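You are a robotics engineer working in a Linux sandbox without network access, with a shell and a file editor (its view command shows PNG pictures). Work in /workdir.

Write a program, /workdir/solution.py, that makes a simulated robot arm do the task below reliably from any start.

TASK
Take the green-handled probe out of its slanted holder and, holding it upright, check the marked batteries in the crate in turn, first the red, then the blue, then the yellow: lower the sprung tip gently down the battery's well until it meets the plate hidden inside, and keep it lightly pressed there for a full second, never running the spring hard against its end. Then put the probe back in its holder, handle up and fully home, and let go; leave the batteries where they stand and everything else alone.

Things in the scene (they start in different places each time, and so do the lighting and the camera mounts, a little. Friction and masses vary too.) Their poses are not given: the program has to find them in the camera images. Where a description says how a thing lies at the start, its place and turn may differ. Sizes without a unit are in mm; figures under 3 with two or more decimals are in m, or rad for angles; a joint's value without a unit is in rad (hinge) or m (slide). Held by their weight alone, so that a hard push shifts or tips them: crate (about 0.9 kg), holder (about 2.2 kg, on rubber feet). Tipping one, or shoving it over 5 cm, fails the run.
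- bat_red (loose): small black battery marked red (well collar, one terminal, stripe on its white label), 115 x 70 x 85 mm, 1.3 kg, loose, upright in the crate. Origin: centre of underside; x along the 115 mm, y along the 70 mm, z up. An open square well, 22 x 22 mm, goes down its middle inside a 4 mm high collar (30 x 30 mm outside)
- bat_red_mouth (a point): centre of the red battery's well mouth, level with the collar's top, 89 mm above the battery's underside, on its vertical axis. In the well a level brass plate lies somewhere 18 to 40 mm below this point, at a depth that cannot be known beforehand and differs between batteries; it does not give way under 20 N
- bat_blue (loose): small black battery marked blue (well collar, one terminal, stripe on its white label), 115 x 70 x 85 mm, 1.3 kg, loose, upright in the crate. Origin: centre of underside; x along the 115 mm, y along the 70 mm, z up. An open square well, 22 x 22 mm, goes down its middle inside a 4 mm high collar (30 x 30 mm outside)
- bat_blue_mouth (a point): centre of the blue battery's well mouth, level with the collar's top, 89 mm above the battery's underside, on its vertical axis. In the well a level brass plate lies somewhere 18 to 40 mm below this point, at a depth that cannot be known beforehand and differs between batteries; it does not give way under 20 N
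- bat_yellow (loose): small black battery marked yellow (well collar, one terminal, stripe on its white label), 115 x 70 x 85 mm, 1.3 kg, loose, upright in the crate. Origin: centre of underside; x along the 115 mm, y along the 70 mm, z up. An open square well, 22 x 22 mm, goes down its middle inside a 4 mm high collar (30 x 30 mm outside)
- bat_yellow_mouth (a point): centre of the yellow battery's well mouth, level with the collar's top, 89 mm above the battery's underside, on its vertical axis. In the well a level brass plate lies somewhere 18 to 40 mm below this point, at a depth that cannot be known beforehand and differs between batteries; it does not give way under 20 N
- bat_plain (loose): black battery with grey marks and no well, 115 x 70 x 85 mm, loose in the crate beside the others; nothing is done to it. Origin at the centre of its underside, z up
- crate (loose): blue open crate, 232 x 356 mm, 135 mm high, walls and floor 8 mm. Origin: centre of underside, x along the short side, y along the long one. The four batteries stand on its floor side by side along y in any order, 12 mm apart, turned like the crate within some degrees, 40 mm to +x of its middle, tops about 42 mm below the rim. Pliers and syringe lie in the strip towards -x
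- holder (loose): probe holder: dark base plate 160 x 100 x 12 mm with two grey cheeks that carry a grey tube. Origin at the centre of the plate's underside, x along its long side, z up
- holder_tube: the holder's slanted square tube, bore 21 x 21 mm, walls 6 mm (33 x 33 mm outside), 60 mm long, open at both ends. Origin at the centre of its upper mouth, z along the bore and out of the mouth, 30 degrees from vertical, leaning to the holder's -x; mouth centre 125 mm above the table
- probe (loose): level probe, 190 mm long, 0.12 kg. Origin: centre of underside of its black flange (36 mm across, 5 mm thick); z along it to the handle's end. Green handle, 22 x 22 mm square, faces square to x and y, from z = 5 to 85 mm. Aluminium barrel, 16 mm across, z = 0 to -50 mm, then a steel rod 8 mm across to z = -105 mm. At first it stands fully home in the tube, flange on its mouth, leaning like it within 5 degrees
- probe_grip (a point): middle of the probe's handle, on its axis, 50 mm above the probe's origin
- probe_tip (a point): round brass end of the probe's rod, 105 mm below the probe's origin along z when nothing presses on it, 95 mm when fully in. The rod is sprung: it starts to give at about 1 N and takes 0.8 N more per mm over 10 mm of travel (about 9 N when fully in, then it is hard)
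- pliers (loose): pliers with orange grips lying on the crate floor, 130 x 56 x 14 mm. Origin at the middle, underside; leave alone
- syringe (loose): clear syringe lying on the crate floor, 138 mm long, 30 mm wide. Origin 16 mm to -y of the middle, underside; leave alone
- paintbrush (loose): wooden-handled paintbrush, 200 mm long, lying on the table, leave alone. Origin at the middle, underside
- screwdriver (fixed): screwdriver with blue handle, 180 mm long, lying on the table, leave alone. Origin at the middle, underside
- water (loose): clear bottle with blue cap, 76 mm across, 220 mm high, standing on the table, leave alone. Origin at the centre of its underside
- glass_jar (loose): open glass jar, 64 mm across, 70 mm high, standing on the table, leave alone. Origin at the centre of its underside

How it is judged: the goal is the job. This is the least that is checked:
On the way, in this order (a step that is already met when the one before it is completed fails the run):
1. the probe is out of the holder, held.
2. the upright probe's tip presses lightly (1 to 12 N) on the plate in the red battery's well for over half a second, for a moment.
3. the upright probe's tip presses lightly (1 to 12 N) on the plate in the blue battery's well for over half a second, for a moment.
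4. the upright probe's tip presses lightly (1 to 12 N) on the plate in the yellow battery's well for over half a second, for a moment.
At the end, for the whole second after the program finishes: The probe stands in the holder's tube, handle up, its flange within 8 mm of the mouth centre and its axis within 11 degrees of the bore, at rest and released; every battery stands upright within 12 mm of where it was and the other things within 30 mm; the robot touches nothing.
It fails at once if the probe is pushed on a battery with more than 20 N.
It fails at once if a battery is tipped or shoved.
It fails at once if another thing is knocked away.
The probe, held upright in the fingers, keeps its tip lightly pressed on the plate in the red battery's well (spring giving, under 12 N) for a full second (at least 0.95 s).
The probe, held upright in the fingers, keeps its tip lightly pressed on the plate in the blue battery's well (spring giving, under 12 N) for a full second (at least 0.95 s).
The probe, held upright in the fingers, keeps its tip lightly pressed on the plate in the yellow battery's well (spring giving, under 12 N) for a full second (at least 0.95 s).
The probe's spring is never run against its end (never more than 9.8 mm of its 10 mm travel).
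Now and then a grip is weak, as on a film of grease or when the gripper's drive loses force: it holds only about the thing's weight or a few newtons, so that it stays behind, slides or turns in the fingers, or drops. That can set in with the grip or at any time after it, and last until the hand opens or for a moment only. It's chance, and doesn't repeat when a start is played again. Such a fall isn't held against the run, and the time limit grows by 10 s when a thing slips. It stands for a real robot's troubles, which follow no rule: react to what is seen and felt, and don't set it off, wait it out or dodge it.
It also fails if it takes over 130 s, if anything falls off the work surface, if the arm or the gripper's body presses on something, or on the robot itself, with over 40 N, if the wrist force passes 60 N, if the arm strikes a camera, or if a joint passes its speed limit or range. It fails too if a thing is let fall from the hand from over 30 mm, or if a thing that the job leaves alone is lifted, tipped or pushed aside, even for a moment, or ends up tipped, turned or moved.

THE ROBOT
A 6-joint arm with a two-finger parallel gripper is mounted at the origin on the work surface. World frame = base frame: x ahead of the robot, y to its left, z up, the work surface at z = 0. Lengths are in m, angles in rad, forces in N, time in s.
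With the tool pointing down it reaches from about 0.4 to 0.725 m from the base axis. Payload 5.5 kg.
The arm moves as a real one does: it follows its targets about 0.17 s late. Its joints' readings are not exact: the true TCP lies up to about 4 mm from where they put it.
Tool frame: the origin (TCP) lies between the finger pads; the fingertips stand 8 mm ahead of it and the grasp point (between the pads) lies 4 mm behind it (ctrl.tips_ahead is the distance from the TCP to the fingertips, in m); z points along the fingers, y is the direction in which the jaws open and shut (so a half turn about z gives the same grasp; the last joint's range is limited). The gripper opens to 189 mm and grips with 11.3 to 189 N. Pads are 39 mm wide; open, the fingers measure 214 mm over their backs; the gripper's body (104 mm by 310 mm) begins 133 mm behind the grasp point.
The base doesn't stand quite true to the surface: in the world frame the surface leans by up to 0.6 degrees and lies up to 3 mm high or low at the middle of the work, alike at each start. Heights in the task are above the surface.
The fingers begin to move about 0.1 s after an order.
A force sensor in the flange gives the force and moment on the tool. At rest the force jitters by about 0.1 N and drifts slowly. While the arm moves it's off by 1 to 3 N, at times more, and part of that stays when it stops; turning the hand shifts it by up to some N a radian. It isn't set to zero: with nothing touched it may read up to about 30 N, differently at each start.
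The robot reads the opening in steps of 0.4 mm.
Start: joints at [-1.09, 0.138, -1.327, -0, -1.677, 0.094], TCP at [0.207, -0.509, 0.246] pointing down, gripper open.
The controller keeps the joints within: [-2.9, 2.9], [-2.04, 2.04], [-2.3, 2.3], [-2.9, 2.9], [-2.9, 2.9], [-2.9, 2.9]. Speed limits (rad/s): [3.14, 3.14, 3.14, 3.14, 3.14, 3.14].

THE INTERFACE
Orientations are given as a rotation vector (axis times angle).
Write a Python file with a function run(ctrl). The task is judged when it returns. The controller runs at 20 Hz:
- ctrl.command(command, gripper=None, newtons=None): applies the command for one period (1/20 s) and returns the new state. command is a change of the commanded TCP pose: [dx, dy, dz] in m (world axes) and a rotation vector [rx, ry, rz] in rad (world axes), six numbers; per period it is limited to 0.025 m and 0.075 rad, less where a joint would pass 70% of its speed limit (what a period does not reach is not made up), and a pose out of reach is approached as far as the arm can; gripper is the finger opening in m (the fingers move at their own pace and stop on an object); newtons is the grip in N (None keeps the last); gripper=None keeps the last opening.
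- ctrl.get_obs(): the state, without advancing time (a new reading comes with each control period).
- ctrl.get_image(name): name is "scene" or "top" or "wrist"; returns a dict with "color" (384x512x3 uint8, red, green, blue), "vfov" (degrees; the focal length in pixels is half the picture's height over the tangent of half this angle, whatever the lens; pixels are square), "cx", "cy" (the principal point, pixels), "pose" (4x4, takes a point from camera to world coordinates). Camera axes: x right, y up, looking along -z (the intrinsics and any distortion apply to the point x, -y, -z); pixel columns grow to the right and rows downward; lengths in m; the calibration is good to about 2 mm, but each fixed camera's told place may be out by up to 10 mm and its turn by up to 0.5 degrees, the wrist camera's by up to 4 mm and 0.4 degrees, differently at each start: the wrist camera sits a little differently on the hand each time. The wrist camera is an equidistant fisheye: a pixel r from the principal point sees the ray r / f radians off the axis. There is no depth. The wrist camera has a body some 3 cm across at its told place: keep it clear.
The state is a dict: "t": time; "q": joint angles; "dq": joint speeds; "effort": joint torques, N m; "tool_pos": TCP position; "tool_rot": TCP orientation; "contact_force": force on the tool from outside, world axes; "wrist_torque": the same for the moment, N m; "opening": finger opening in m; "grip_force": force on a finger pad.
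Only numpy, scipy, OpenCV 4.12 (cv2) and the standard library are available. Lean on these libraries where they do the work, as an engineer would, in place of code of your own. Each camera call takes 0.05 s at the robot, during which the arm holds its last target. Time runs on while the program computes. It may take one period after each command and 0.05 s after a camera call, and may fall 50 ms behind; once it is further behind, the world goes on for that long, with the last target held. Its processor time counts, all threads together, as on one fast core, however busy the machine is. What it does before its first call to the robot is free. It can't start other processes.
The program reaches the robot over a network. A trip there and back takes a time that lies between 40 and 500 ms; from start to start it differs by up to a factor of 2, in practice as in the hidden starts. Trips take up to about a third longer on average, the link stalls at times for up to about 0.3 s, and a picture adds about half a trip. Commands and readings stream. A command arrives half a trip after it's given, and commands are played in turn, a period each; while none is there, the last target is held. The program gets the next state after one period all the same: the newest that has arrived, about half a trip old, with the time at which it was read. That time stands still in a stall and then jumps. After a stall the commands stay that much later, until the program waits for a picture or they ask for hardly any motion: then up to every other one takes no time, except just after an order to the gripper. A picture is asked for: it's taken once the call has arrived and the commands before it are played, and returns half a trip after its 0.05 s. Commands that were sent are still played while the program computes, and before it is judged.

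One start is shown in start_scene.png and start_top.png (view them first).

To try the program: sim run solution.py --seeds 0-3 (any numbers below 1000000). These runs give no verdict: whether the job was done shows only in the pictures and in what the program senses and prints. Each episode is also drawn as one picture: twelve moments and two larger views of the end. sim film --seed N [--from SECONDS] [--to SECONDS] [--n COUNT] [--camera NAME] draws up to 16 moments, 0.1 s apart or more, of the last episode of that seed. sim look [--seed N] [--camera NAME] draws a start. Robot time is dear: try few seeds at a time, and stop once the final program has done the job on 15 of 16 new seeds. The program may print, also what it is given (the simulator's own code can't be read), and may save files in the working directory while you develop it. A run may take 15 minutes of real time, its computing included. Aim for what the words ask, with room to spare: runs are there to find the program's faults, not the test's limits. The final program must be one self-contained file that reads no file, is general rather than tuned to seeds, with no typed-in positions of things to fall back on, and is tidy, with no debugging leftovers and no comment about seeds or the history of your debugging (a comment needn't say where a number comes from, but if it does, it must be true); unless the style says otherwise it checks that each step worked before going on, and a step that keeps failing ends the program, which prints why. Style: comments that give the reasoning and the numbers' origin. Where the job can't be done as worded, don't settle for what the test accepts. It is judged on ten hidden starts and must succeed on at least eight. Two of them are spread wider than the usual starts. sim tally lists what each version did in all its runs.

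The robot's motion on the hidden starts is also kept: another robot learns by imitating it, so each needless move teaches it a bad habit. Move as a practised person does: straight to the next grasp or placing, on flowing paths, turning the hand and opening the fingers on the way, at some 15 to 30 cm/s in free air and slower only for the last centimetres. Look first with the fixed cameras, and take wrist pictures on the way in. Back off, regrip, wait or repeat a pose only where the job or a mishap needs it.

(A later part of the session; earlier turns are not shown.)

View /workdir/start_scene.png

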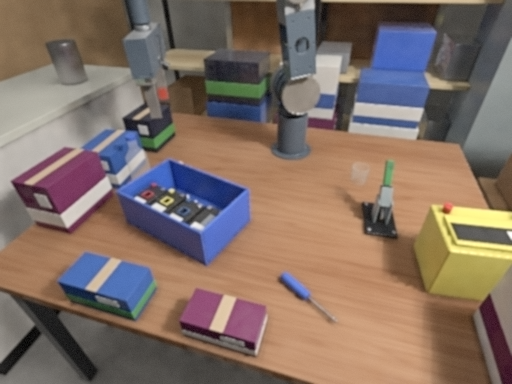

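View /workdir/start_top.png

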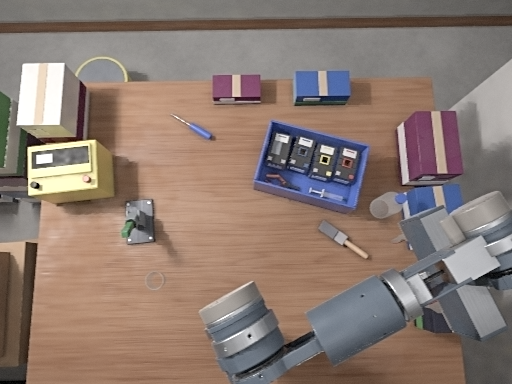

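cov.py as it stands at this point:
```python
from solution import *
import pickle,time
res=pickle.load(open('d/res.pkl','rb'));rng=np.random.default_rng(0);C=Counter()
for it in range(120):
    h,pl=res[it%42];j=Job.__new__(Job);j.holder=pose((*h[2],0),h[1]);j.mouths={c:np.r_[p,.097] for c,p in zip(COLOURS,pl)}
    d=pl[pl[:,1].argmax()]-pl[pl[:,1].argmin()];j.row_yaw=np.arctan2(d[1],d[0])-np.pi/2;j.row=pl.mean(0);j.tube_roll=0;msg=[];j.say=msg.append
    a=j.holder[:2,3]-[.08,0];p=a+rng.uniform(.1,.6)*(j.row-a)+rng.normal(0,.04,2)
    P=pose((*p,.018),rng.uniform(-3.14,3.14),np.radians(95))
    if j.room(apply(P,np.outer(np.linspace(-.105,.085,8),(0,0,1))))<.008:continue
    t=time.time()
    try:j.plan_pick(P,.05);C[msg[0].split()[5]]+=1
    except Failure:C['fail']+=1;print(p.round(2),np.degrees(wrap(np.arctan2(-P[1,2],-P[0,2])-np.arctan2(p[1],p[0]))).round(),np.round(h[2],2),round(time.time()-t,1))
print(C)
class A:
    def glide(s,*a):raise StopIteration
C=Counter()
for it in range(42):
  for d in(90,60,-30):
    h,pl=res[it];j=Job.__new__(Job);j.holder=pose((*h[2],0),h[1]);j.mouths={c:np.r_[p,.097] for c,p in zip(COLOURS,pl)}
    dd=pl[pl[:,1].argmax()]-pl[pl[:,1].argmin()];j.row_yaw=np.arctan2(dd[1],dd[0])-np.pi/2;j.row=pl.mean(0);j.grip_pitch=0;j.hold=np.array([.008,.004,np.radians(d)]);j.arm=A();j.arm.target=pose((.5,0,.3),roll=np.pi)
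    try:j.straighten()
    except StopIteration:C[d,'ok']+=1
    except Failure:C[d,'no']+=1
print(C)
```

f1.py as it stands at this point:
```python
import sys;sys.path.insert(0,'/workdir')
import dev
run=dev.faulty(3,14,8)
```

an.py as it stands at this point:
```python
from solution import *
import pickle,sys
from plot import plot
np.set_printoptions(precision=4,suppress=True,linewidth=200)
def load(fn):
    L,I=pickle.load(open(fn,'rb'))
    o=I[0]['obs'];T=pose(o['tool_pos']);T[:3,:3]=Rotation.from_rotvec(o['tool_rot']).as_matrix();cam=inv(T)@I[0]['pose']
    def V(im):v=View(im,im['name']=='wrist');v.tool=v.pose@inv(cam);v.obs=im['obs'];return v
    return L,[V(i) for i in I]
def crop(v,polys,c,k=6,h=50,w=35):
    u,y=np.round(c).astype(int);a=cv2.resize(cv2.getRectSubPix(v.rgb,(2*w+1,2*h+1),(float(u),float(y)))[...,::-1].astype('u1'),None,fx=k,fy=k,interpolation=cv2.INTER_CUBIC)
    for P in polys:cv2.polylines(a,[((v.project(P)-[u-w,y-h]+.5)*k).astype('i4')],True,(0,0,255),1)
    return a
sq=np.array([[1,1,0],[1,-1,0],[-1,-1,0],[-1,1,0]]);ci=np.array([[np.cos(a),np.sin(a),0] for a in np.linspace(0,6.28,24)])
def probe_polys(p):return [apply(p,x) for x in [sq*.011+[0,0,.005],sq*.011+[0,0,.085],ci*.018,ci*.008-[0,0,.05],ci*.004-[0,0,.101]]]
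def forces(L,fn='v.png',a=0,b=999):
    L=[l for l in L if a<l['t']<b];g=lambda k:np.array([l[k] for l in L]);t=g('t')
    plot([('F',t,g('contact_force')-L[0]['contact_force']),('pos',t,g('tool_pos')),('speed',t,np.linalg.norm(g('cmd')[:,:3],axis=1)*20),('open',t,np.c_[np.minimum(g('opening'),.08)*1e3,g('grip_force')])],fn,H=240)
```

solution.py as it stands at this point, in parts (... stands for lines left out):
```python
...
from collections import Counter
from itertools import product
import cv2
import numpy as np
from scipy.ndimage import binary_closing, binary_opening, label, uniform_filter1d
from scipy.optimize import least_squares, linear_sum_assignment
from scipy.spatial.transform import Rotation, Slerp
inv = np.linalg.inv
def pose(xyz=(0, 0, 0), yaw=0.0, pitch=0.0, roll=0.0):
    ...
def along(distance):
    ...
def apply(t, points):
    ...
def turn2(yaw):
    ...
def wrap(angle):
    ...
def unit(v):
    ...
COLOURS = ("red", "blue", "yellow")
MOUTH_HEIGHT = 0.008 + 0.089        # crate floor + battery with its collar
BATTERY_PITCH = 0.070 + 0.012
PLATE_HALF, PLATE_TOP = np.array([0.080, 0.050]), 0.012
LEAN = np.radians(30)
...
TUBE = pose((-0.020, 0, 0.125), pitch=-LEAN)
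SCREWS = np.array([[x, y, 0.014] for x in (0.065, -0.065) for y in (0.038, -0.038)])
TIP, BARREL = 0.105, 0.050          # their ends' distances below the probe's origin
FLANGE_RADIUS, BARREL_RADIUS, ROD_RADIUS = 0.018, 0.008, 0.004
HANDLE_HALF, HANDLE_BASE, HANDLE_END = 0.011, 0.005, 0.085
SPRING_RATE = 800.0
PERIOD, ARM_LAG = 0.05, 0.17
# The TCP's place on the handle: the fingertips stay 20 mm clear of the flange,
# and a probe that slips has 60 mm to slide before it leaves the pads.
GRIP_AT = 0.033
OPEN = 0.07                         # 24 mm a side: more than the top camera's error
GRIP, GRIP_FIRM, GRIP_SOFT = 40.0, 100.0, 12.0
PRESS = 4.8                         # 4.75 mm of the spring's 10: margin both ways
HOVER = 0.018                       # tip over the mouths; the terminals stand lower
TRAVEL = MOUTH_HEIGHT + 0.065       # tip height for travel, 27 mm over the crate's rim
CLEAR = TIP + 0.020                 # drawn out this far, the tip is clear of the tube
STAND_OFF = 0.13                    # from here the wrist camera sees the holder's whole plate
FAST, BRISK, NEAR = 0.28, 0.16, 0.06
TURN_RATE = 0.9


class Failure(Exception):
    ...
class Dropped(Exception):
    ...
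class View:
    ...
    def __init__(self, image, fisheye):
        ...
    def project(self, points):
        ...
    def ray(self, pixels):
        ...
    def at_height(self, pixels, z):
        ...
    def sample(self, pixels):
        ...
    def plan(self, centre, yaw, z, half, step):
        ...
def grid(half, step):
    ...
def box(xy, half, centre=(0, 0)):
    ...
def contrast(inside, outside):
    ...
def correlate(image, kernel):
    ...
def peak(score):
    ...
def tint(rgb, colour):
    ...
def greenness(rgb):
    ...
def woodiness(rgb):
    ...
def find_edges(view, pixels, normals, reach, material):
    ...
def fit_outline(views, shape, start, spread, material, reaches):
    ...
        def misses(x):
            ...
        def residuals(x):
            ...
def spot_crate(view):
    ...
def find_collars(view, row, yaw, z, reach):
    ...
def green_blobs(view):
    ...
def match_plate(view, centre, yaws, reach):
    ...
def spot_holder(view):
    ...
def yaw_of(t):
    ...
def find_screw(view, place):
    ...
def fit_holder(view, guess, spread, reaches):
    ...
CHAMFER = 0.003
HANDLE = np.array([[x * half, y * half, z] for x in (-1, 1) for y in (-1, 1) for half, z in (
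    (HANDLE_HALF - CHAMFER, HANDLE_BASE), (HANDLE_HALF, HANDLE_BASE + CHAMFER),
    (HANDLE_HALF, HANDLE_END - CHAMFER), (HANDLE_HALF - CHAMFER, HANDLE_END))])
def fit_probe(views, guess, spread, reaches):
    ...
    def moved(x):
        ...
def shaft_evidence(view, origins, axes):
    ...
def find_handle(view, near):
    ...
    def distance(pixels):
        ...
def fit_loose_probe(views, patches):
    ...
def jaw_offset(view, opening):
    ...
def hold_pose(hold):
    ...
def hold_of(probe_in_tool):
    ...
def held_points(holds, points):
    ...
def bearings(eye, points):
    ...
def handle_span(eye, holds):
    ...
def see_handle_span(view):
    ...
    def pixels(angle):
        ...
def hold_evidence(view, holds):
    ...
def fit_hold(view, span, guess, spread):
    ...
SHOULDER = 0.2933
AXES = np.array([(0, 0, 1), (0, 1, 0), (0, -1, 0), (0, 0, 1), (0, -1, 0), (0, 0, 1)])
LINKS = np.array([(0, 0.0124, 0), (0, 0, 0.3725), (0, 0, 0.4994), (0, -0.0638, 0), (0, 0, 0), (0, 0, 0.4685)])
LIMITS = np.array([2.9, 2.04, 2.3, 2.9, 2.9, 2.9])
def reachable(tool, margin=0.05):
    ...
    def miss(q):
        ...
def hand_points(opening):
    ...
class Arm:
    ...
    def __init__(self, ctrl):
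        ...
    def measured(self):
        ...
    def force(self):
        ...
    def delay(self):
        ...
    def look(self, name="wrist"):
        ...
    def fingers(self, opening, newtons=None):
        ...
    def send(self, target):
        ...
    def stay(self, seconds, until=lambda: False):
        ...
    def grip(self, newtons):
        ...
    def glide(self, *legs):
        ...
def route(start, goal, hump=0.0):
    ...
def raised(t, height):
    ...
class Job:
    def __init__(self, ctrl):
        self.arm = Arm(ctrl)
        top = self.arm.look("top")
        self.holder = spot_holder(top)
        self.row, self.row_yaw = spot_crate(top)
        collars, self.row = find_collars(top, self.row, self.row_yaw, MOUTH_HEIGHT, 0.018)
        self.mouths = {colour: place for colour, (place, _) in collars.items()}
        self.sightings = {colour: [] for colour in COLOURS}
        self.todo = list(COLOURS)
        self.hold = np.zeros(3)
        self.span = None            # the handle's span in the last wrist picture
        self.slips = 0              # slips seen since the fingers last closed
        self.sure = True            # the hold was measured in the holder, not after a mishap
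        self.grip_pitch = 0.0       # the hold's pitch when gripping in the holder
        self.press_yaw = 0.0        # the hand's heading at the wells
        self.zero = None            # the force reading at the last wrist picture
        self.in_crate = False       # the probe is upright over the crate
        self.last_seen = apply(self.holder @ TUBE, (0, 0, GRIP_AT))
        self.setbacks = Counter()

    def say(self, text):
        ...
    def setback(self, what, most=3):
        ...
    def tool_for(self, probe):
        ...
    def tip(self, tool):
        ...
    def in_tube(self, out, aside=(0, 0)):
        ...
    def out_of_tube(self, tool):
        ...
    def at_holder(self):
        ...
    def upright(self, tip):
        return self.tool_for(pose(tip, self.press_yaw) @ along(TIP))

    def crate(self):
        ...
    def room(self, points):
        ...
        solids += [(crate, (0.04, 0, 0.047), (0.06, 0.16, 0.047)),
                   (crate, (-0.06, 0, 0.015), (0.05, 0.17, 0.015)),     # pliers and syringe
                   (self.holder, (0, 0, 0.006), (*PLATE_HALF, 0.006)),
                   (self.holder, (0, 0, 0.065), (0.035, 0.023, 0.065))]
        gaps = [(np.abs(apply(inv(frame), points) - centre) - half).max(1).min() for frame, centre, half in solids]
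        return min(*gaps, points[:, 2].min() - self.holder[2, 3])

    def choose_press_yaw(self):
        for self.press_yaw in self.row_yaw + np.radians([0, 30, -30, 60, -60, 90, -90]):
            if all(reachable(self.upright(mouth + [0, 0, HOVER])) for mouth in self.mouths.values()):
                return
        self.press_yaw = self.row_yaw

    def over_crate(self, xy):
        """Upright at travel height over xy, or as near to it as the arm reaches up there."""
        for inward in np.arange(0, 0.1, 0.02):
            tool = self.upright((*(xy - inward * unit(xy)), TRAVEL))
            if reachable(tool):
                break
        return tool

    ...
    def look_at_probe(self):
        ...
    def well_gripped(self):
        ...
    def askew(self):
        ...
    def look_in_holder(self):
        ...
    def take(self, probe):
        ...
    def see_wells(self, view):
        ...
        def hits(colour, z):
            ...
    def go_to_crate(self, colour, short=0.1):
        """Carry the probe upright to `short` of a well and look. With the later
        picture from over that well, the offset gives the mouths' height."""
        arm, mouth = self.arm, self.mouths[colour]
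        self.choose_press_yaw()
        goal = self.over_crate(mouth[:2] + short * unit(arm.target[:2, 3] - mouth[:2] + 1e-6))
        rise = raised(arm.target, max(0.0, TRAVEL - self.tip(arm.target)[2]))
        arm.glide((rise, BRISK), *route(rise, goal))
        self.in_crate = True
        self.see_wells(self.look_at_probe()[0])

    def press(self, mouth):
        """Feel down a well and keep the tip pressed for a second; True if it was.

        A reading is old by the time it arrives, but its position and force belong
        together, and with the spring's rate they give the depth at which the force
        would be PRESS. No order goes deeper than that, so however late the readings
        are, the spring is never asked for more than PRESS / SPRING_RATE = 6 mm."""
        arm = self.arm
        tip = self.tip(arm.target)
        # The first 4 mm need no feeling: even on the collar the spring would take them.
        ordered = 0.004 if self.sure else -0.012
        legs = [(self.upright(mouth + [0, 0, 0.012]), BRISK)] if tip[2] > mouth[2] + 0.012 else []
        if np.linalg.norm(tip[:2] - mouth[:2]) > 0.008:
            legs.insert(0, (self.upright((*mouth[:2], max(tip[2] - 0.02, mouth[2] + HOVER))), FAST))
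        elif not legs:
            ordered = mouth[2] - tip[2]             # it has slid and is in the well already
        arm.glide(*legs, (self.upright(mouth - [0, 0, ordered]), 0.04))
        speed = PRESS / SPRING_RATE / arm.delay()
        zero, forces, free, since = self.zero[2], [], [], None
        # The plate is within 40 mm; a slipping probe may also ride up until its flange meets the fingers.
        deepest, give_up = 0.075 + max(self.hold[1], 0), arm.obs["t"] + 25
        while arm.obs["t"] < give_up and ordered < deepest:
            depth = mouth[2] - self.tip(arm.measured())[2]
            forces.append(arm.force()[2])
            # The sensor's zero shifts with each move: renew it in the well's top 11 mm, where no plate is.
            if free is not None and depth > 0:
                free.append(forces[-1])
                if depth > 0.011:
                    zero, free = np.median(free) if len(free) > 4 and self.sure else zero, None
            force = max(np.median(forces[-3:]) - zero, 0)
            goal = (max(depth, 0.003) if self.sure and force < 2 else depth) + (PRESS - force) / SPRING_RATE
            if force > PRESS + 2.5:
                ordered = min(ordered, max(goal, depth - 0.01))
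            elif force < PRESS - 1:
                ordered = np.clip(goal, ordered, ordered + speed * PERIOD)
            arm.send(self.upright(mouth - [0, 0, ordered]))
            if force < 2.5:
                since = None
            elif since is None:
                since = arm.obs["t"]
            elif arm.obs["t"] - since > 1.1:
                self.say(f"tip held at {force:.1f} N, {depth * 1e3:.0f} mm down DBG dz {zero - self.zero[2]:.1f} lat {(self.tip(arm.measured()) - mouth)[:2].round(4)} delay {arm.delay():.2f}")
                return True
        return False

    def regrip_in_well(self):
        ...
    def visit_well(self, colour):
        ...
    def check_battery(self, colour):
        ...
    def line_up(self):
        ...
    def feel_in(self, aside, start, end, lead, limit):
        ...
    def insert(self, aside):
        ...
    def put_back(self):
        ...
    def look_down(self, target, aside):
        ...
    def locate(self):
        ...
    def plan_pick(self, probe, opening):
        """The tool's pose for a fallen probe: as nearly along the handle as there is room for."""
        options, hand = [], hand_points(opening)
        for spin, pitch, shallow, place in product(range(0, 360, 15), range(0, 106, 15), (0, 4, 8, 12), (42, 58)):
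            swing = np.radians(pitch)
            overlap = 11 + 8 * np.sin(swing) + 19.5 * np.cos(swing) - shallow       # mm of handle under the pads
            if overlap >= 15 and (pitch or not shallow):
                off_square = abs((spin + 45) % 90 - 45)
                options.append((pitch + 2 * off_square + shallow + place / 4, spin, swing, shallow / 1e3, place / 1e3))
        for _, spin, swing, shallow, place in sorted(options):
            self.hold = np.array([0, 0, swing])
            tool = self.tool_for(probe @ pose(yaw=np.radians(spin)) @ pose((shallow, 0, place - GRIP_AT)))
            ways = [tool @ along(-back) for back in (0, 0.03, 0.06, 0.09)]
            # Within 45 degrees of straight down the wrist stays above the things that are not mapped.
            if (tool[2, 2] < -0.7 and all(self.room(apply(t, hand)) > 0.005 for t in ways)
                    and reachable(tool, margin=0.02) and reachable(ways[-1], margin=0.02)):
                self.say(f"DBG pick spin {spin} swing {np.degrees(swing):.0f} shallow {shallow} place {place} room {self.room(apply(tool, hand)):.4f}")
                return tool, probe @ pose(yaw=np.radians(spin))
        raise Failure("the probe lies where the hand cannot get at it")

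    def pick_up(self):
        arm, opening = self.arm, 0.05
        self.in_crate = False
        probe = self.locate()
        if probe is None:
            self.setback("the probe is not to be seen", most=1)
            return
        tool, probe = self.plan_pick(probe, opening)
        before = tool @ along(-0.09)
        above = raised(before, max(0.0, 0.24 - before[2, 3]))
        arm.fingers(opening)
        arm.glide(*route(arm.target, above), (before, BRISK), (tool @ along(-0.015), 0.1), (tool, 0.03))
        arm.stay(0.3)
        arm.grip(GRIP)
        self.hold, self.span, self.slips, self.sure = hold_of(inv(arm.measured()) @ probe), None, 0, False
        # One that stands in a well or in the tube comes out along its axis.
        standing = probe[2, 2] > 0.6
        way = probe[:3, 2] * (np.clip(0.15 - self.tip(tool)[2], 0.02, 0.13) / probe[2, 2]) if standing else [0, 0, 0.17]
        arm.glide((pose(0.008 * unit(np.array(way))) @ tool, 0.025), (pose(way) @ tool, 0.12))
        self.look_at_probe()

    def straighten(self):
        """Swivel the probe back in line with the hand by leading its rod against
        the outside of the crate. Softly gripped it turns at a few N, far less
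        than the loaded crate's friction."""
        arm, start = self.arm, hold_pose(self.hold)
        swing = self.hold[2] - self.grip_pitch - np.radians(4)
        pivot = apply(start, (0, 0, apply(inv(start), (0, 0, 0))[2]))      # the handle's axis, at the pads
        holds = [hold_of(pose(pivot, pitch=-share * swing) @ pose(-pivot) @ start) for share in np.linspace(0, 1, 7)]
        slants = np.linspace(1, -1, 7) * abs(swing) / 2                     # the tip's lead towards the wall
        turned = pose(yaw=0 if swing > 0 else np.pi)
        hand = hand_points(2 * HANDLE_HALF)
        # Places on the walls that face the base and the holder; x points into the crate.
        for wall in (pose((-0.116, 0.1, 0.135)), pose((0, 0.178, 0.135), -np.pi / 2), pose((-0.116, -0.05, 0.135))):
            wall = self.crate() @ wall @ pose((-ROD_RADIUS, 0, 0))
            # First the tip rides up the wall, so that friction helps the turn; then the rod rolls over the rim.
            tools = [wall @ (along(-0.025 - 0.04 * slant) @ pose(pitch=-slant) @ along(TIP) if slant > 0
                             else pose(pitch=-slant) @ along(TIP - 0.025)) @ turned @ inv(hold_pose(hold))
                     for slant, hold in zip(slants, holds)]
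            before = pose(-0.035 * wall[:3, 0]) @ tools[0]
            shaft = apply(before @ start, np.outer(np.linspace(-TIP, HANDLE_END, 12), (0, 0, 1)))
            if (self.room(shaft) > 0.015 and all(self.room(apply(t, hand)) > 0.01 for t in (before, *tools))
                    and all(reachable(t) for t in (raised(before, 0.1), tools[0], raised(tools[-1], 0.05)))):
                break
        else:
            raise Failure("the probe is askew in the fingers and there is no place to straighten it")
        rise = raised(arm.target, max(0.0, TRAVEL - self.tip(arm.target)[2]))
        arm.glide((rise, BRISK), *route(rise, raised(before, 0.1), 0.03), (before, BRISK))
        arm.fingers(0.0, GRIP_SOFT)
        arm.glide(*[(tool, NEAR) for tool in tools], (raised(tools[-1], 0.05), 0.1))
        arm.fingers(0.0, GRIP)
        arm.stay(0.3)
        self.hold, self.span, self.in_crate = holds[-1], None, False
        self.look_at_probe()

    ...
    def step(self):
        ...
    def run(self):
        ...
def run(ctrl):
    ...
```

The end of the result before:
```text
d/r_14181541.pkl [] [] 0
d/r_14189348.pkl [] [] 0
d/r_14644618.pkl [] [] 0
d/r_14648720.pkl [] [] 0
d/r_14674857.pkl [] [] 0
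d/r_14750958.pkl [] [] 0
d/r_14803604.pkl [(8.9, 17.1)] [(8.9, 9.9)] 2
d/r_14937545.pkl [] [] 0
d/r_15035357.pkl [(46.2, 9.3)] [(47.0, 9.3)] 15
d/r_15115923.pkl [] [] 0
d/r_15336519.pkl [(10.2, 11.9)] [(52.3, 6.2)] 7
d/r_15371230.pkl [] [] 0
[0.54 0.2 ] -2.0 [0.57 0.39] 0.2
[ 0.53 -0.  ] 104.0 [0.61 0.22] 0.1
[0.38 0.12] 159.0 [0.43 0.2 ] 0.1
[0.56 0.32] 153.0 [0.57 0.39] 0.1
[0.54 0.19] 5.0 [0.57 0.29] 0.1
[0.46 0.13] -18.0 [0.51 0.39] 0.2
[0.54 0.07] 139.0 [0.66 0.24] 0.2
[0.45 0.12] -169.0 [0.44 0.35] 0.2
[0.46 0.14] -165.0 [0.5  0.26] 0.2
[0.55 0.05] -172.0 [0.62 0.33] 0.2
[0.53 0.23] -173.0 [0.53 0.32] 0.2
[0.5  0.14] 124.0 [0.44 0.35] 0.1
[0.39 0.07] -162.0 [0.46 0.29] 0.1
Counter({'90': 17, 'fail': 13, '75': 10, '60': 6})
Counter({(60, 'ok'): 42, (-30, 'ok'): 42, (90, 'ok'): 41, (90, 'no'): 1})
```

```bash
cd /workdir; python3 - <<'E'
s=open('solution.py').read()
def rep(a,b):
    global s
    assert s.count(a)==1,a
    s=s.replace(a,b)
rep("range(0, 106, 15), (0, 4, 8, 12)","range(-105, 121, 15), (0, 4, 8, 12)")
rep("overlap = 11 + 8 * np.sin(swing) + 19.5 * np.cos(swing) - shallow       # mm of handle under the pads","overlap = 11 + 8 * abs(np.sin(swing)) + 19.5 * abs(np.cos(swing)) - shallow     # mm of handle under the pads")
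rep('''                off_square = abs((spin + 45) % 90 - 45)
                options.append((pitch + 2 * off_square + shallow + place / 4, spin, swing, shallow / 1e3, place / 1e3))
''','''                # Pads off the handle's faces hold badly; with a negative pitch the camera cannot see the tip.
                cost = abs(pitch) + 40 * (pitch < 0) + 3 * abs((spin + 45) % 90 - 45) + shallow + place / 4
                options.append((cost, spin, swing, np.sign(pitch) * shallow / 1e3, place / 1e3))
''')
rep('''(pose(way) @ tool, 0.12))
        self.look_at_probe()
''','''(pose(way) @ tool, BRISK))
        if not self.askew():
            self.look_at_probe()
''')
rep("swing = self.hold[2] - self.grip_pitch - np.radians(4)","swing = np.clip(self.hold[2] - self.grip_pitch - np.radians(4), -1.75, 1.75)     # 100 degrees at one go")
open('solution.py','w').write(s)
E
OMP_NUM_THREADS=1 python3 cov.py; sim run f1.py --seeds 0 | grep -v wells
```

```text
[0.54 0.2 ] -2.0 [0.57 0.39] 0.4
[ 0.53 -0.  ] 104.0 [0.61 0.22] 0.4
[0.38 0.12] 159.0 [0.43 0.2 ] 0.4
[0.56 0.32] 153.0 [0.57 0.39] 0.4
[0.54 0.19] 5.0 [0.57 0.29] 0.4
[0.46 0.13] -18.0 [0.51 0.39] 0.6
[0.54 0.07] 139.0 [0.66 0.24] 0.6
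[0.53 0.23] -173.0 [0.53 0.32] 0.4
[0.5  0.14] 124.0 [0.44 0.35] 0.4
Counter({'90': 17, '75': 10, 'fail': 9, '60': 6, '-75': 2, '-60': 1, '-90': 1})
Counter({(60, 'ok'): 42, (-30, 'ok'): 42, (90, 'ok'): 41, (90, 'no'): 1})
seed 0: ran (76.77 s, 0.98 s of it while the program computed)
  peaks (forces smoothed over 0.04 s; joint_speed as a share of its limit): {'wrist_N': 23.25, 'joint_speed': 0.41}
  printed:
      5.3 s  DBG cam 0.9 holder [4.302e-01 3.279e-01 2.000e-04] 9.4 seen 0.91 0.98 probe [-1.9 -1.5 -0. ] [-0.3  1.  -0.2]
      9.7 s  DBG span [-0.3  0.2] hold [-0.3  0.4 -1. ] -> [-0.1  0.4 -0.5] grip 40
    FAULT at 10.4667
     11.4 s  the probe is not in the fingers
     11.4 s  the probe is not in the holder
    DBG [np.float64(0.8), np.float64(0.86), np.float64(0.69), np.float64(0.79)]
     15.4 s  DBG located [0.3279 0.1393 0.0081] axis [-0.868  0.481 -0.123] x [-0.03 -0.3  -0.95] share 0.86
     15.4 s  DBG pick spin 165 swing 105 shallow 0.004 place 0.042 room 0.0055
     21.8 s  the probe is askew in the fingers
     31.1 s  DBG span [ 5.5 12.8] hold [ 1.9 13.1  4.7] -> [-7.3 19.  12.2] grip 40
     34.8 s  DBG span [0.4 0.1] hold [-7.3 19.  12.2] -> [-7.3 19.  12.2] grip 40
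     41.6 s  tip held at 5.5 N, 24 mm down DBG dz 0.0 lat [ 0.0002 -0.0001] delay 0.67
     43.0 s  DBG span [0.4 1.1] hold [-7.3 19.  12.2] -> [-7.3 19.  12.2] grip 40
     43.0 s  red battery checked
     49.0 s  tip held at 5.0 N, 18 mm down DBG dz 0.0 lat [0.0002 0.0001] delay 0.68
     50.4 s  DBG span [0.6 1.2] hold [-7.3 19.  12.2] -> [-7.3 19.  12.2] grip 40
     50.4 s  blue battery checked
     57.8 s  tip held at 5.4 N, 23 mm down DBG dz 0.0 lat [ 0.0001 -0.0002] delay 0.68
     59.3 s  DBG span [ 0.2 -0. ] hold [-7.3 19.  12.2] -> [-7.3 19.  12.2] grip 40
     59.3 s  yellow battery checked
     63.3 s  DBG span [0.  0.8] hold [-7.3 19.  12.2] -> [-7.3 19.  12.2] grip 40
     63.3 s  DBG holder moved [1.  0.1 0. ] -0.2 0.73
     75.2 s  DBG cam 0.0 holder [ 4.300e-01  3.279e-01 -4.000e-04] 9.5 seen 0.95 1.00 probe [-1.6  1.4 -0. ] [ 0.1  0.9 -0.2]
     75.2 s  the probe is home
    log d/r_15605727.pkl
seed 0 drawn, picture: /workdir/pics/film_17_0.png
1 run
```

```bash
cd /workdir; sim film --seed 0 --from 17 --to 32 --n 16; python3 -c "
from an import *
L,W=load('d/r_15605727.pkl');forces(L,'v2.png',15,80)"; ls -t pics | head -1
```

View /workdir/v2.png

```text
picture: /workdir/pics/part_0_0.png
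part_0_0.png
```

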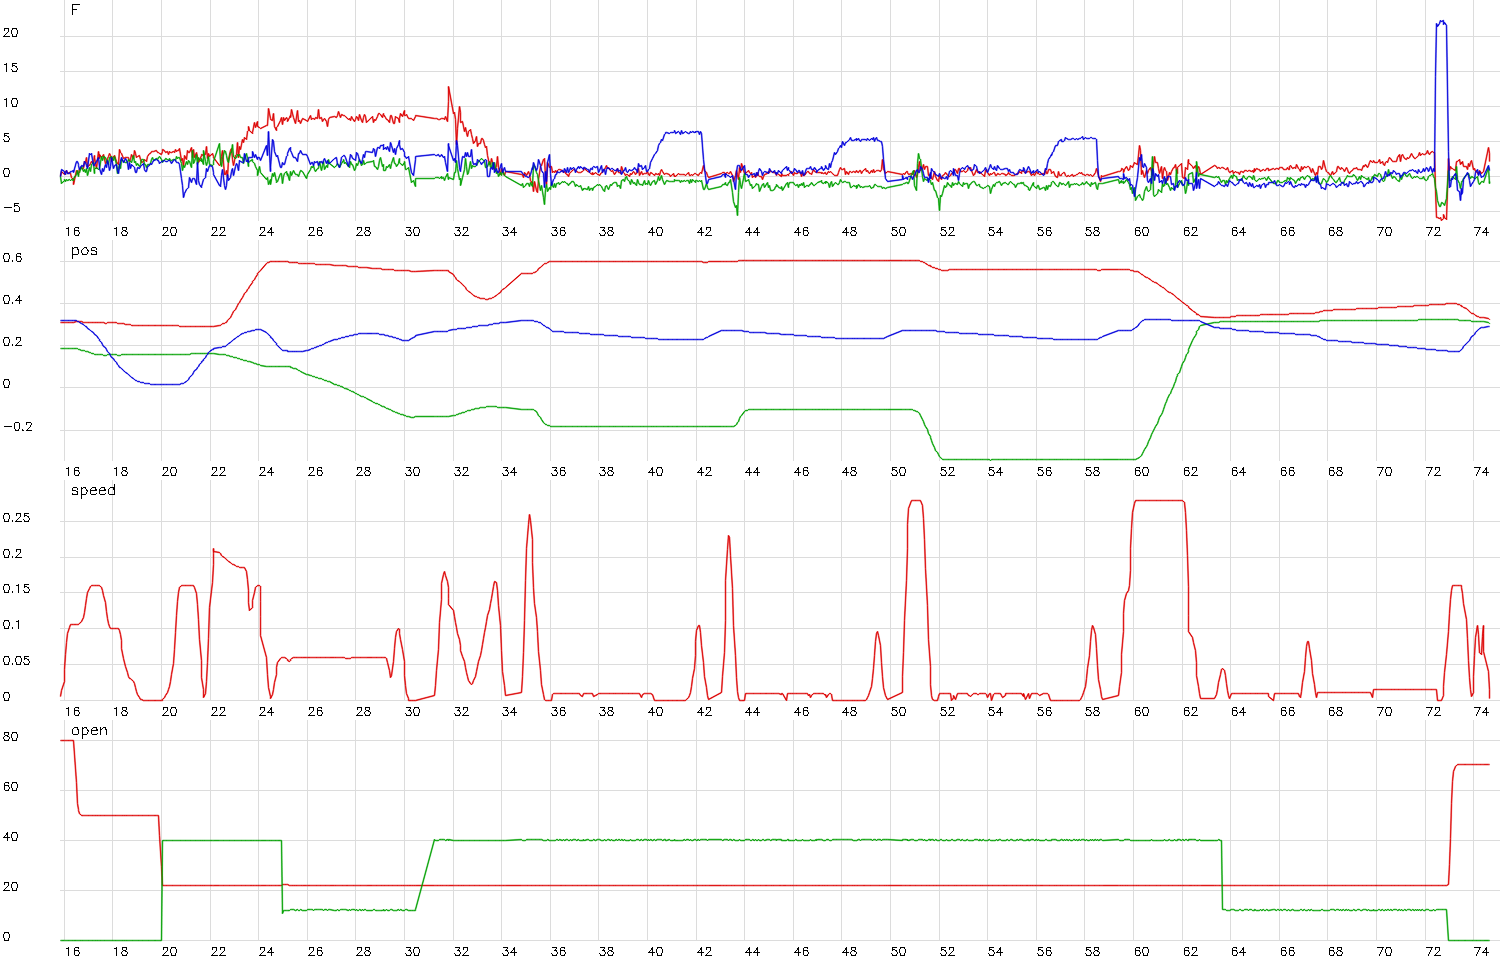

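View /workdir/pics/part_0_0.png

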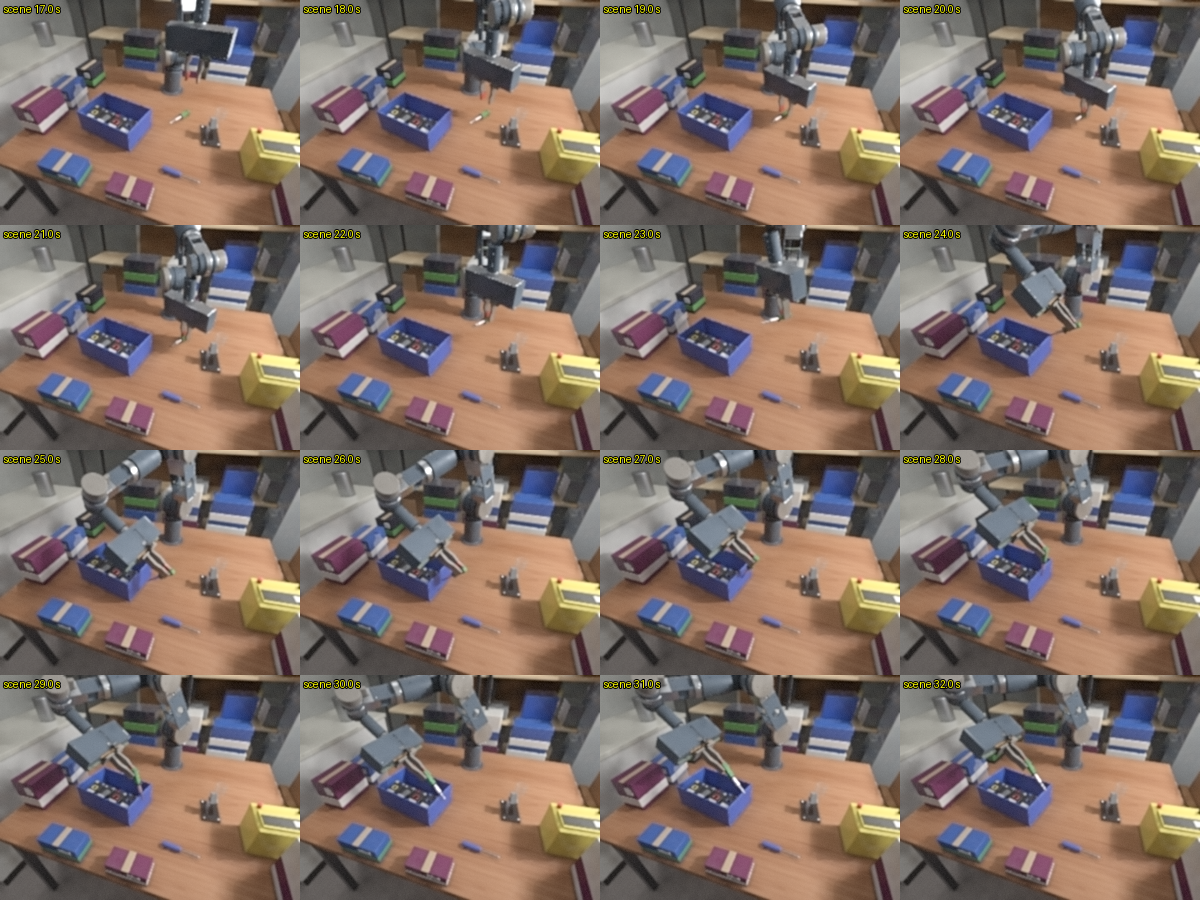

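```bash
cd /workdir; python3 - <<'E'
s=open('solution.py').read()
def rep(a,b):
    global s
    assert s.count(a)==1,a
    s=s.replace(a,b)
def between(a,b,new):
    global s
    i=s.index(a);j=s.index(b,i) if b else len(s);s=s[:i]+new+s[j:]
rep("TRAVEL = MOUTH_HEIGHT + 0.065       # tip height for travel, 27 mm over the crate's rim","TRAVEL = 0.18                       # tip height for travel: 45 mm over the crate's rim, in case the probe slides")
rep("max(tip[2] - 0.02, mouth[2] + HOVER)","max(tip[2] - 0.035, mouth[2] + HOVER)")
rep("        self.press_yaw = 0.0        # the hand's heading at the wells\n","        self.attitude = (0.0, 0.0)  # the probe's yaw and pitch at the wells\n")
rep("pose(tip, self.press_yaw)","pose(tip, *self.attitude)")
between("    def choose_press_yaw","    def over_crate",'''    def choose_attitude(self):
        """Plumb and square to the crate if the arm reaches all wells that way. Turning
        helps a hand that is aslant; a lean of 4 degrees gains 4 cm and still clears the well."""
        for lean, turn in product(np.radians([0, 2, 4]), np.radians([0, 30, -30, 60, -60, 90, -90])):
            self.attitude = (self.row_yaw + turn, -lean)
            if all(reachable(self.upright(mouth + [0, 0, HOVER + 0.01])) for mouth in self.mouths.values()):
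                return
        raise Failure("the wells are out of reach")

''')
rep("self.choose_press_yaw()","self.choose_attitude()")
open('solution.py','w').write(s)
E
sim run dev.py --seeds 100-105 | grep -v 'wells\|checked\|drawn'
```

```text
seed 100: ran (43.07 s, 0.87 s of it while the program computed)
  peaks (forces smoothed over 0.04 s; joint_speed as a share of its limit): {'wrist_N': 6.73, 'joint_speed': 0.4}
  printed:
      5.0 s  DBG cam -0.3 holder [0.4427 0.2665 0.0016] 16.3 seen 0.91 0.89 probe [-2.6 -0.9 -0. ] [-0.5  0.7 -0.7]
      9.4 s  DBG span [0.5 0.4] hold [-0.3  0.5  5.2] -> [-0.5  0.5  5.7] grip 40
     11.8 s  DBG span [-0.2 -0.2] hold [-0.5  0.5  5.7] -> [-0.5  0.5  5.7] grip 40
     16.9 s  tip held at 4.6 N, 26 mm down DBG dz 0.5 lat [ 0.0001 -0.0003] delay 0.61
     18.2 s  DBG span [-0.2  0.4] hold [-0.5  0.5  5.7] -> [-0.5  0.5  5.7] grip 40
     24.8 s  tip held at 4.4 N, 39 mm down DBG dz 0.8 lat [ 0.0002 -0.0001] delay 0.60
     26.2 s  DBG span [-0.2  0.4] hold [-0.5  0.5  5.7] -> [-0.5  0.5  5.7] grip 40
     31.2 s  tip held at 4.9 N, 21 mm down DBG dz 0.5 lat [ 0.0001 -0.0003] delay 0.60
     32.5 s  DBG span [-0.2  0.4] hold [-0.5  0.5  5.7] -> [-0.5  0.5  5.7] grip 40
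     36.0 s  DBG span [-0.   0.1] hold [-0.5  0.5  5.7] -> [-0.5  0.5  5.7] grip 40
     36.0 s  DBG holder moved [-0.7 -0.8 -0. ] -0.3 0.73
     41.5 s  DBG cam 0.1 holder [0.4426 0.2656 0.0014] 16.3 seen 0.98 0.99 probe [-2.3 -0.8 -0. ] [-0.7  0.6 -0.8]
     41.5 s  the probe is home
    log d/r_15699015.pkl
seed 101: ran (64.68 s, 0.57 s of it while the program computed)
  peaks (forces smoothed over 0.04 s; joint_speed as a share of its limit): {'wrist_N': 26.01, 'joint_speed': 0.4}
  printed:
      5.4 s  DBG cam 0.5 holder [ 5.504e-01  3.475e-01 -3.000e-04] -5.2 seen 0.95 0.98 probe [-1.7 -0.4 -0. ] [-0.6  0.7 -0.7]
     10.0 s  DBG span [-0.4 -1. ] hold [-0.3  0.4 -0.8] -> [ 0.2  0.4 -1. ] grip 40
     12.8 s  DBG span [-0.2  0.2] hold [ 0.2  0.4 -1. ] -> [ 0.2  0.4 -1. ] grip 40
     17.3 s  tip held at 4.9 N, 20 mm down DBG dz 0.5 lat [ 0.0002 -0.    ] delay 0.62
     18.7 s  DBG span [-0.2  0.8] hold [ 0.2  0.4 -1. ] -> [ 0.2  0.4 -1. ] grip 40
     24.4 s  tip held at 5.2 N, 33 mm down DBG dz 1.0 lat [ 0.0001 -0.0003] delay 0.64
     25.9 s  DBG span [0.1 0.6] hold [ 0.2  0.4 -1. ] -> [ 0.2  0.4 -1. ] grip 40
     33.2 s  tip held at 4.8 N, 41 mm down DBG dz 0.4 lat [ 0.0002 -0.0001] delay 0.63
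     34.8 s  DBG span [-0.8  0.7] hold [ 0.2  0.4 -1. ] -> [ 0.2  0.4 -1. ] grip 40
     37.9 s  DBG span [0.3 0. ] hold [ 0.2  0.4 -1. ] -> [ 0.2  0.4 -1. ] grip 40
     37.9 s  DBG holder moved [-0.5 -0.   0. ] 0.0 0.62
     40.0 s  the probe caught on the tube's mouth
     42.3 s  DBG span [4.1 3.9] hold [ 0.2  0.4 -1. ] -> [-4.8  4.  -1.3] grip 12
     42.3 s  the probe has moved in the fingers
     42.3 s  DBG holder moved [ 0.  -0.2  0. ] 0.1 0.68
     43.4 s  DBG span [-0.  0.] hold [-4.8  4.  -1.3] -> [-4.8  4.  -1.3] grip 100
     43.4 s  DBG holder moved [0.  0.1 0. ] -0.1 0.66
     49.4 s  the probe caught on the tube's mouth
     51.8 s  DBG span [ 0.4 -0.6] hold [-4.8  4.  -1.3] -> [-4.8  4.  -1.3] grip 12
     51.8 s  the grip has lost force
     51.8 s  DBG holder moved [-0.1  0.1  0. ] 0.0 0.61
     63.2 s  DBG cam 0.1 holder [ 0.5502  0.3476 -0.0009] -5.2 seen 1.00 0.99 probe [-1.7  0.2 -0. ] [-0.5  0.8  0.2]
     63.2 s  the probe is home
    log d/r_15713328.pkl
seed 102: ran (51.16 s, 0.31 s of it while the program computed)
  peaks (forces smoothed over 0.04 s; joint_speed as a share of its limit): {'wrist_N': 6.66, 'joint_speed': 0.4}
  printed:
      5.2 s  DBG cam 0.4 holder [ 0.5079  0.2884 -0.0021] 7.1 seen 1.00 1.00 probe [-2.  -0.2 -0. ] [-0.5  0.7 -0.1]
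     10.1 s  DBG span [0.2 0.5] hold [ 0.2  0.3 -0.7] -> [ 0.   0.3 -0.1] grip 40
     12.7 s  DBG span [-0.2 -0.3] hold [ 0.   0.3 -0.1] -> [ 0.   0.3 -0.1] grip 40
     21.6 s  tip held at 5.0 N, 45 mm down DBG dz 0.3 lat [ 0.0001 -0.0004] delay 0.87
     23.3 s  DBG span [0.  0.8] hold [ 0.   0.3 -0.1] -> [ 0.   0.3 -0.1] grip 40
     30.2 s  tip held at 4.5 N, 33 mm down DBG dz 0.7 lat [ 0.0002 -0.0001] delay 0.80
     31.9 s  DBG span [-0.1  0.8] hold [ 0.   0.3 -0.1] -> [ 0.   0.3 -0.1] grip 40
     38.0 s  tip held at 4.5 N, 29 mm down DBG dz 1.0 lat [ 0.0001 -0.0004] delay 0.85
     39.5 s  DBG span [-0.1  0.8] hold [ 0.   0.3 -0.1] -> [ 0.   0.3 -0.1] grip 40
     43.4 s  DBG span [0. 0.] hold [ 0.   0.3 -0.1] -> [ 0.   0.3 -0.1] grip 40
     43.4 s  DBG holder moved [-0.   0.3  0. ] -0.1 0.64
     49.6 s  DBG cam 0.0 holder [ 0.5077  0.2884 -0.0014] 7.1 seen 1.00 1.00 probe [-2.3  0.  -0. ] [-0.5  1.  -0.5]
     49.6 s  the probe is home
    log d/r_15704037.pkl
seed 103: ran (48.64 s, 0.68 s of it while the program computed)
  peaks (forces smoothed over 0.04 s; joint_speed as a share of its limit): {'wrist_N': 9.95, 'joint_speed': 0.43}
  printed:
      5.3 s  DBG cam 1.8 holder [ 0.5411  0.1574 -0.0009] 6.4 seen 0.98 1.00 probe [-2.2  0.  -0. ] [-0.1  0.9  0.5]
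     10.3 s  DBG span [-0.1  1.1] hold [-0.3  0.5  2. ] -> [-0.6  0.5  2.5] grip 40
     12.8 s  DBG span [ 0.1 -0.3] hold [-0.6  0.5  2.5] -> [-0.6  0.5  2.5] grip 40
     18.5 s  tip held at 5.0 N, 22 mm down DBG dz 0.5 lat [ 0.0001 -0.0002] delay 0.90
     20.0 s  DBG span [-0.  -0.6] hold [-0.6  0.5  2.5] -> [-0.6  0.5  2.5] grip 40
     28.2 s  tip held at 4.9 N, 40 mm down DBG dz 0.8 lat [ 0.0001 -0.0003] delay 0.89
     29.8 s  DBG span [-0.  -0.7] hold [-0.6  0.5  2.5] -> [-0.6  0.5  2.5] grip 40
     35.8 s  tip held at 4.8 N, 25 mm down DBG dz 0.1 lat [ 0.0001 -0.0002] delay 0.88
     37.5 s  DBG span [-0.1  0. ] hold [-0.6  0.5  2.5] -> [-0.6  0.5  2.5] grip 40
     40.6 s  DBG span [0.  0.1] hold [-0.6  0.5  2.5] -> [-0.6  0.5  2.5] grip 40
     40.6 s  DBG holder moved [0.1 0.3 0. ] -0.2 0.66
     47.0 s  DBG cam -0.1 holder [ 0.5412  0.1572 -0.0009] 6.4 seen 1.00 1.00 probe [-2.2  0.3 -0. ] [-0.2  0.9 -0.5]
     47.0 s  the probe is home
    log d/r_15700951.pkl
seed 104: ran (55.82 s, 0.53 s of it while the program computed)
  peaks (forces smoothed over 0.04 s; joint_speed as a share of its limit): {'wrist_N': 25.36, 'joint_speed': 0.51}
  printed:
      5.2 s  DBG cam -0.5 holder [ 0.5451  0.3907 -0.0011] -3.6 seen 1.00 0.90 probe [-2.3 -0.6 -0. ] [-0.5  0.7 -0.3]
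      9.5 s  DBG span [-0.1 -0.2] hold [-0.3  0.5 -0.7] -> [-0.1  0.5 -0.5] grip 40
     12.4 s  DBG span [ 2.4 -1.5] hold [-0.1  0.5 -0.5] -> [-0.1  0.5 -0.5] grip 40
     17.5 s  tip held at 4.6 N, 28 mm down DBG dz 0.2 lat [ 0.0001 -0.0001] delay 0.57
     18.8 s  DBG span [ 2.7 -2.1] hold [-0.1  0.5 -0.5] -> [-0.1  0.5 -0.5] grip 40
     25.0 s  tip held at 5.7 N, 37 mm down DBG dz 0.1 lat [ 0.0001 -0.0001] delay 0.56
     26.5 s  DBG span [ 2.9 -2.2] hold [-0.1  0.5 -0.5] -> [-4.7  9.  -2.6] grip 40
     26.5 s  the probe has moved in the fingers
     34.5 s  tip held at 5.1 N, 40 mm down DBG dz 0.0 lat [0.0001 0.0001] delay 0.57
     37.2 s  DBG span [-0.8 -0.9] hold [-4.7  9.  -2.6] -> [-4.8 11.  -2.3] grip 18
     37.2 s  the grip has lost force
     40.4 s  DBG span [ 2.8 -2.9] hold [-4.8 11.  -2.3] -> [-8.4 18.  -4.7] grip 100
     40.4 s  the probe has moved in the fingers
     40.4 s  DBG holder moved [-0.2 -0.   0. ] 0.1 0.55
     41.5 s  DBG span [0.  0.1] hold [-8.4 18.  -4.7] -> [-8.4 18.  -4.7] grip 100
     41.5 s  DBG holder moved [-0.2 -0.3  0. ] 0.1 0.52
     54.4 s  DBG cam 0.0 holder [5.446e-01 3.906e-01 4.000e-04] -3.5 seen 0.98 0.99 probe [-2.4  0.1 -0. ] [-0.5  0.8  0.1]
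     54.4 s  the probe is home
    log d/r_15757038.pkl
seed 105: ran (68.27 s, 0.66 s of it while the program computed)
  peaks (forces smoothed over 0.04 s; joint_speed as a share of its limit): {'wrist_N': 26.54, 'joint_speed': 0.4}
  printed:
      5.5 s  DBG cam 4.0 holder [0.4085 0.3453 0.0018] 2.1 seen 1.00 0.98 probe [-2.  -0.2 -0. ] [-0.8  1.   0.5]
      9.9 s  DBG span [0.5 0.4] hold [-0.3  0.5 -1. ] -> [-0.5  0.5 -0.2] grip 40
     13.1 s  DBG span [-0.7  0. ] hold [-0.5  0.5 -0.2] -> [-0.5  0.5 -0.2] grip 40
     19.2 s  tip held at 5.2 N, 33 mm down DBG dz 0.3 lat [ 0.0001 -0.0003] delay 0.66
     20.7 s  DBG span [-0.7  0.7] hold [-0.5  0.5 -0.2] -> [-0.5  0.5 -0.2] grip 40
     26.7 s  tip held at 4.7 N, 29 mm down DBG dz 1.5 lat [ 0.0001 -0.0002] delay 0.65
     28.1 s  DBG span [-0.6  0.7] hold [-0.5  0.5 -0.2] -> [-0.5  0.5 -0.2] grip 40
     34.3 s  tip held at 5.1 N, 35 mm down DBG dz 1.0 lat [ 0.0001 -0.0003] delay 0.64
     35.9 s  DBG span [-0.8  0.7] hold [-0.5  0.5 -0.2] -> [-0.5  0.5 -0.2] grip 40
     39.8 s  DBG span [0.1 0. ] hold [-0.5  0.5 -0.2] -> [-0.5  0.5 -0.2] grip 40
     39.8 s  DBG holder moved [-0.5 -0.2  0. ] -0.2 0.66
     41.9 s  the probe caught on the tube's mouth
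     44.3 s  DBG span [4.1 5.1] hold [-0.5  0.5 -0.2] -> [-6.4  5.  -0.2] grip 12
     44.3 s  the probe has moved in the fingers
     44.3 s  DBG holder moved [ 0.1 -0.1  0. ] 0.1 0.66
     45.4 s  DBG span [0. 0.] hold [-6.4  5.  -0.2] -> [-6.4  5.  -0.2] grip 100
     45.4 s  DBG holder moved [-0.1  0.1  0. ] 0.0 0.66
     51.7 s  the probe caught on the tube's mouth
     54.2 s  DBG span [2.  4.4] hold [-6.4  5.  -0.2] -> [-6.3 -1.  -0.5] grip 12
     54.2 s  the probe has moved in the fingers
     54.2 s  DBG holder moved [ 0.1 -0.1  0. ] 0.1 0.61
     55.3 s  DBG span [-0.  -0.1] hold [-6.3 -1.  -0.5] -> [-6.3 -1.  -0.5] grip 100
     55.3 s  DBG holder moved [-0.1 -0.   0. ] -0.2 0.62
     66.7 s  DBG cam -0.1 holder [0.4086 0.3448 0.0008] 1.9 seen 1.00 1.00 probe [-1.9  1.  -0. ] [-0.1  1.   0.1]
     66.7 s  the probe is home
    log d/r_15769623.pkl
6 run
```

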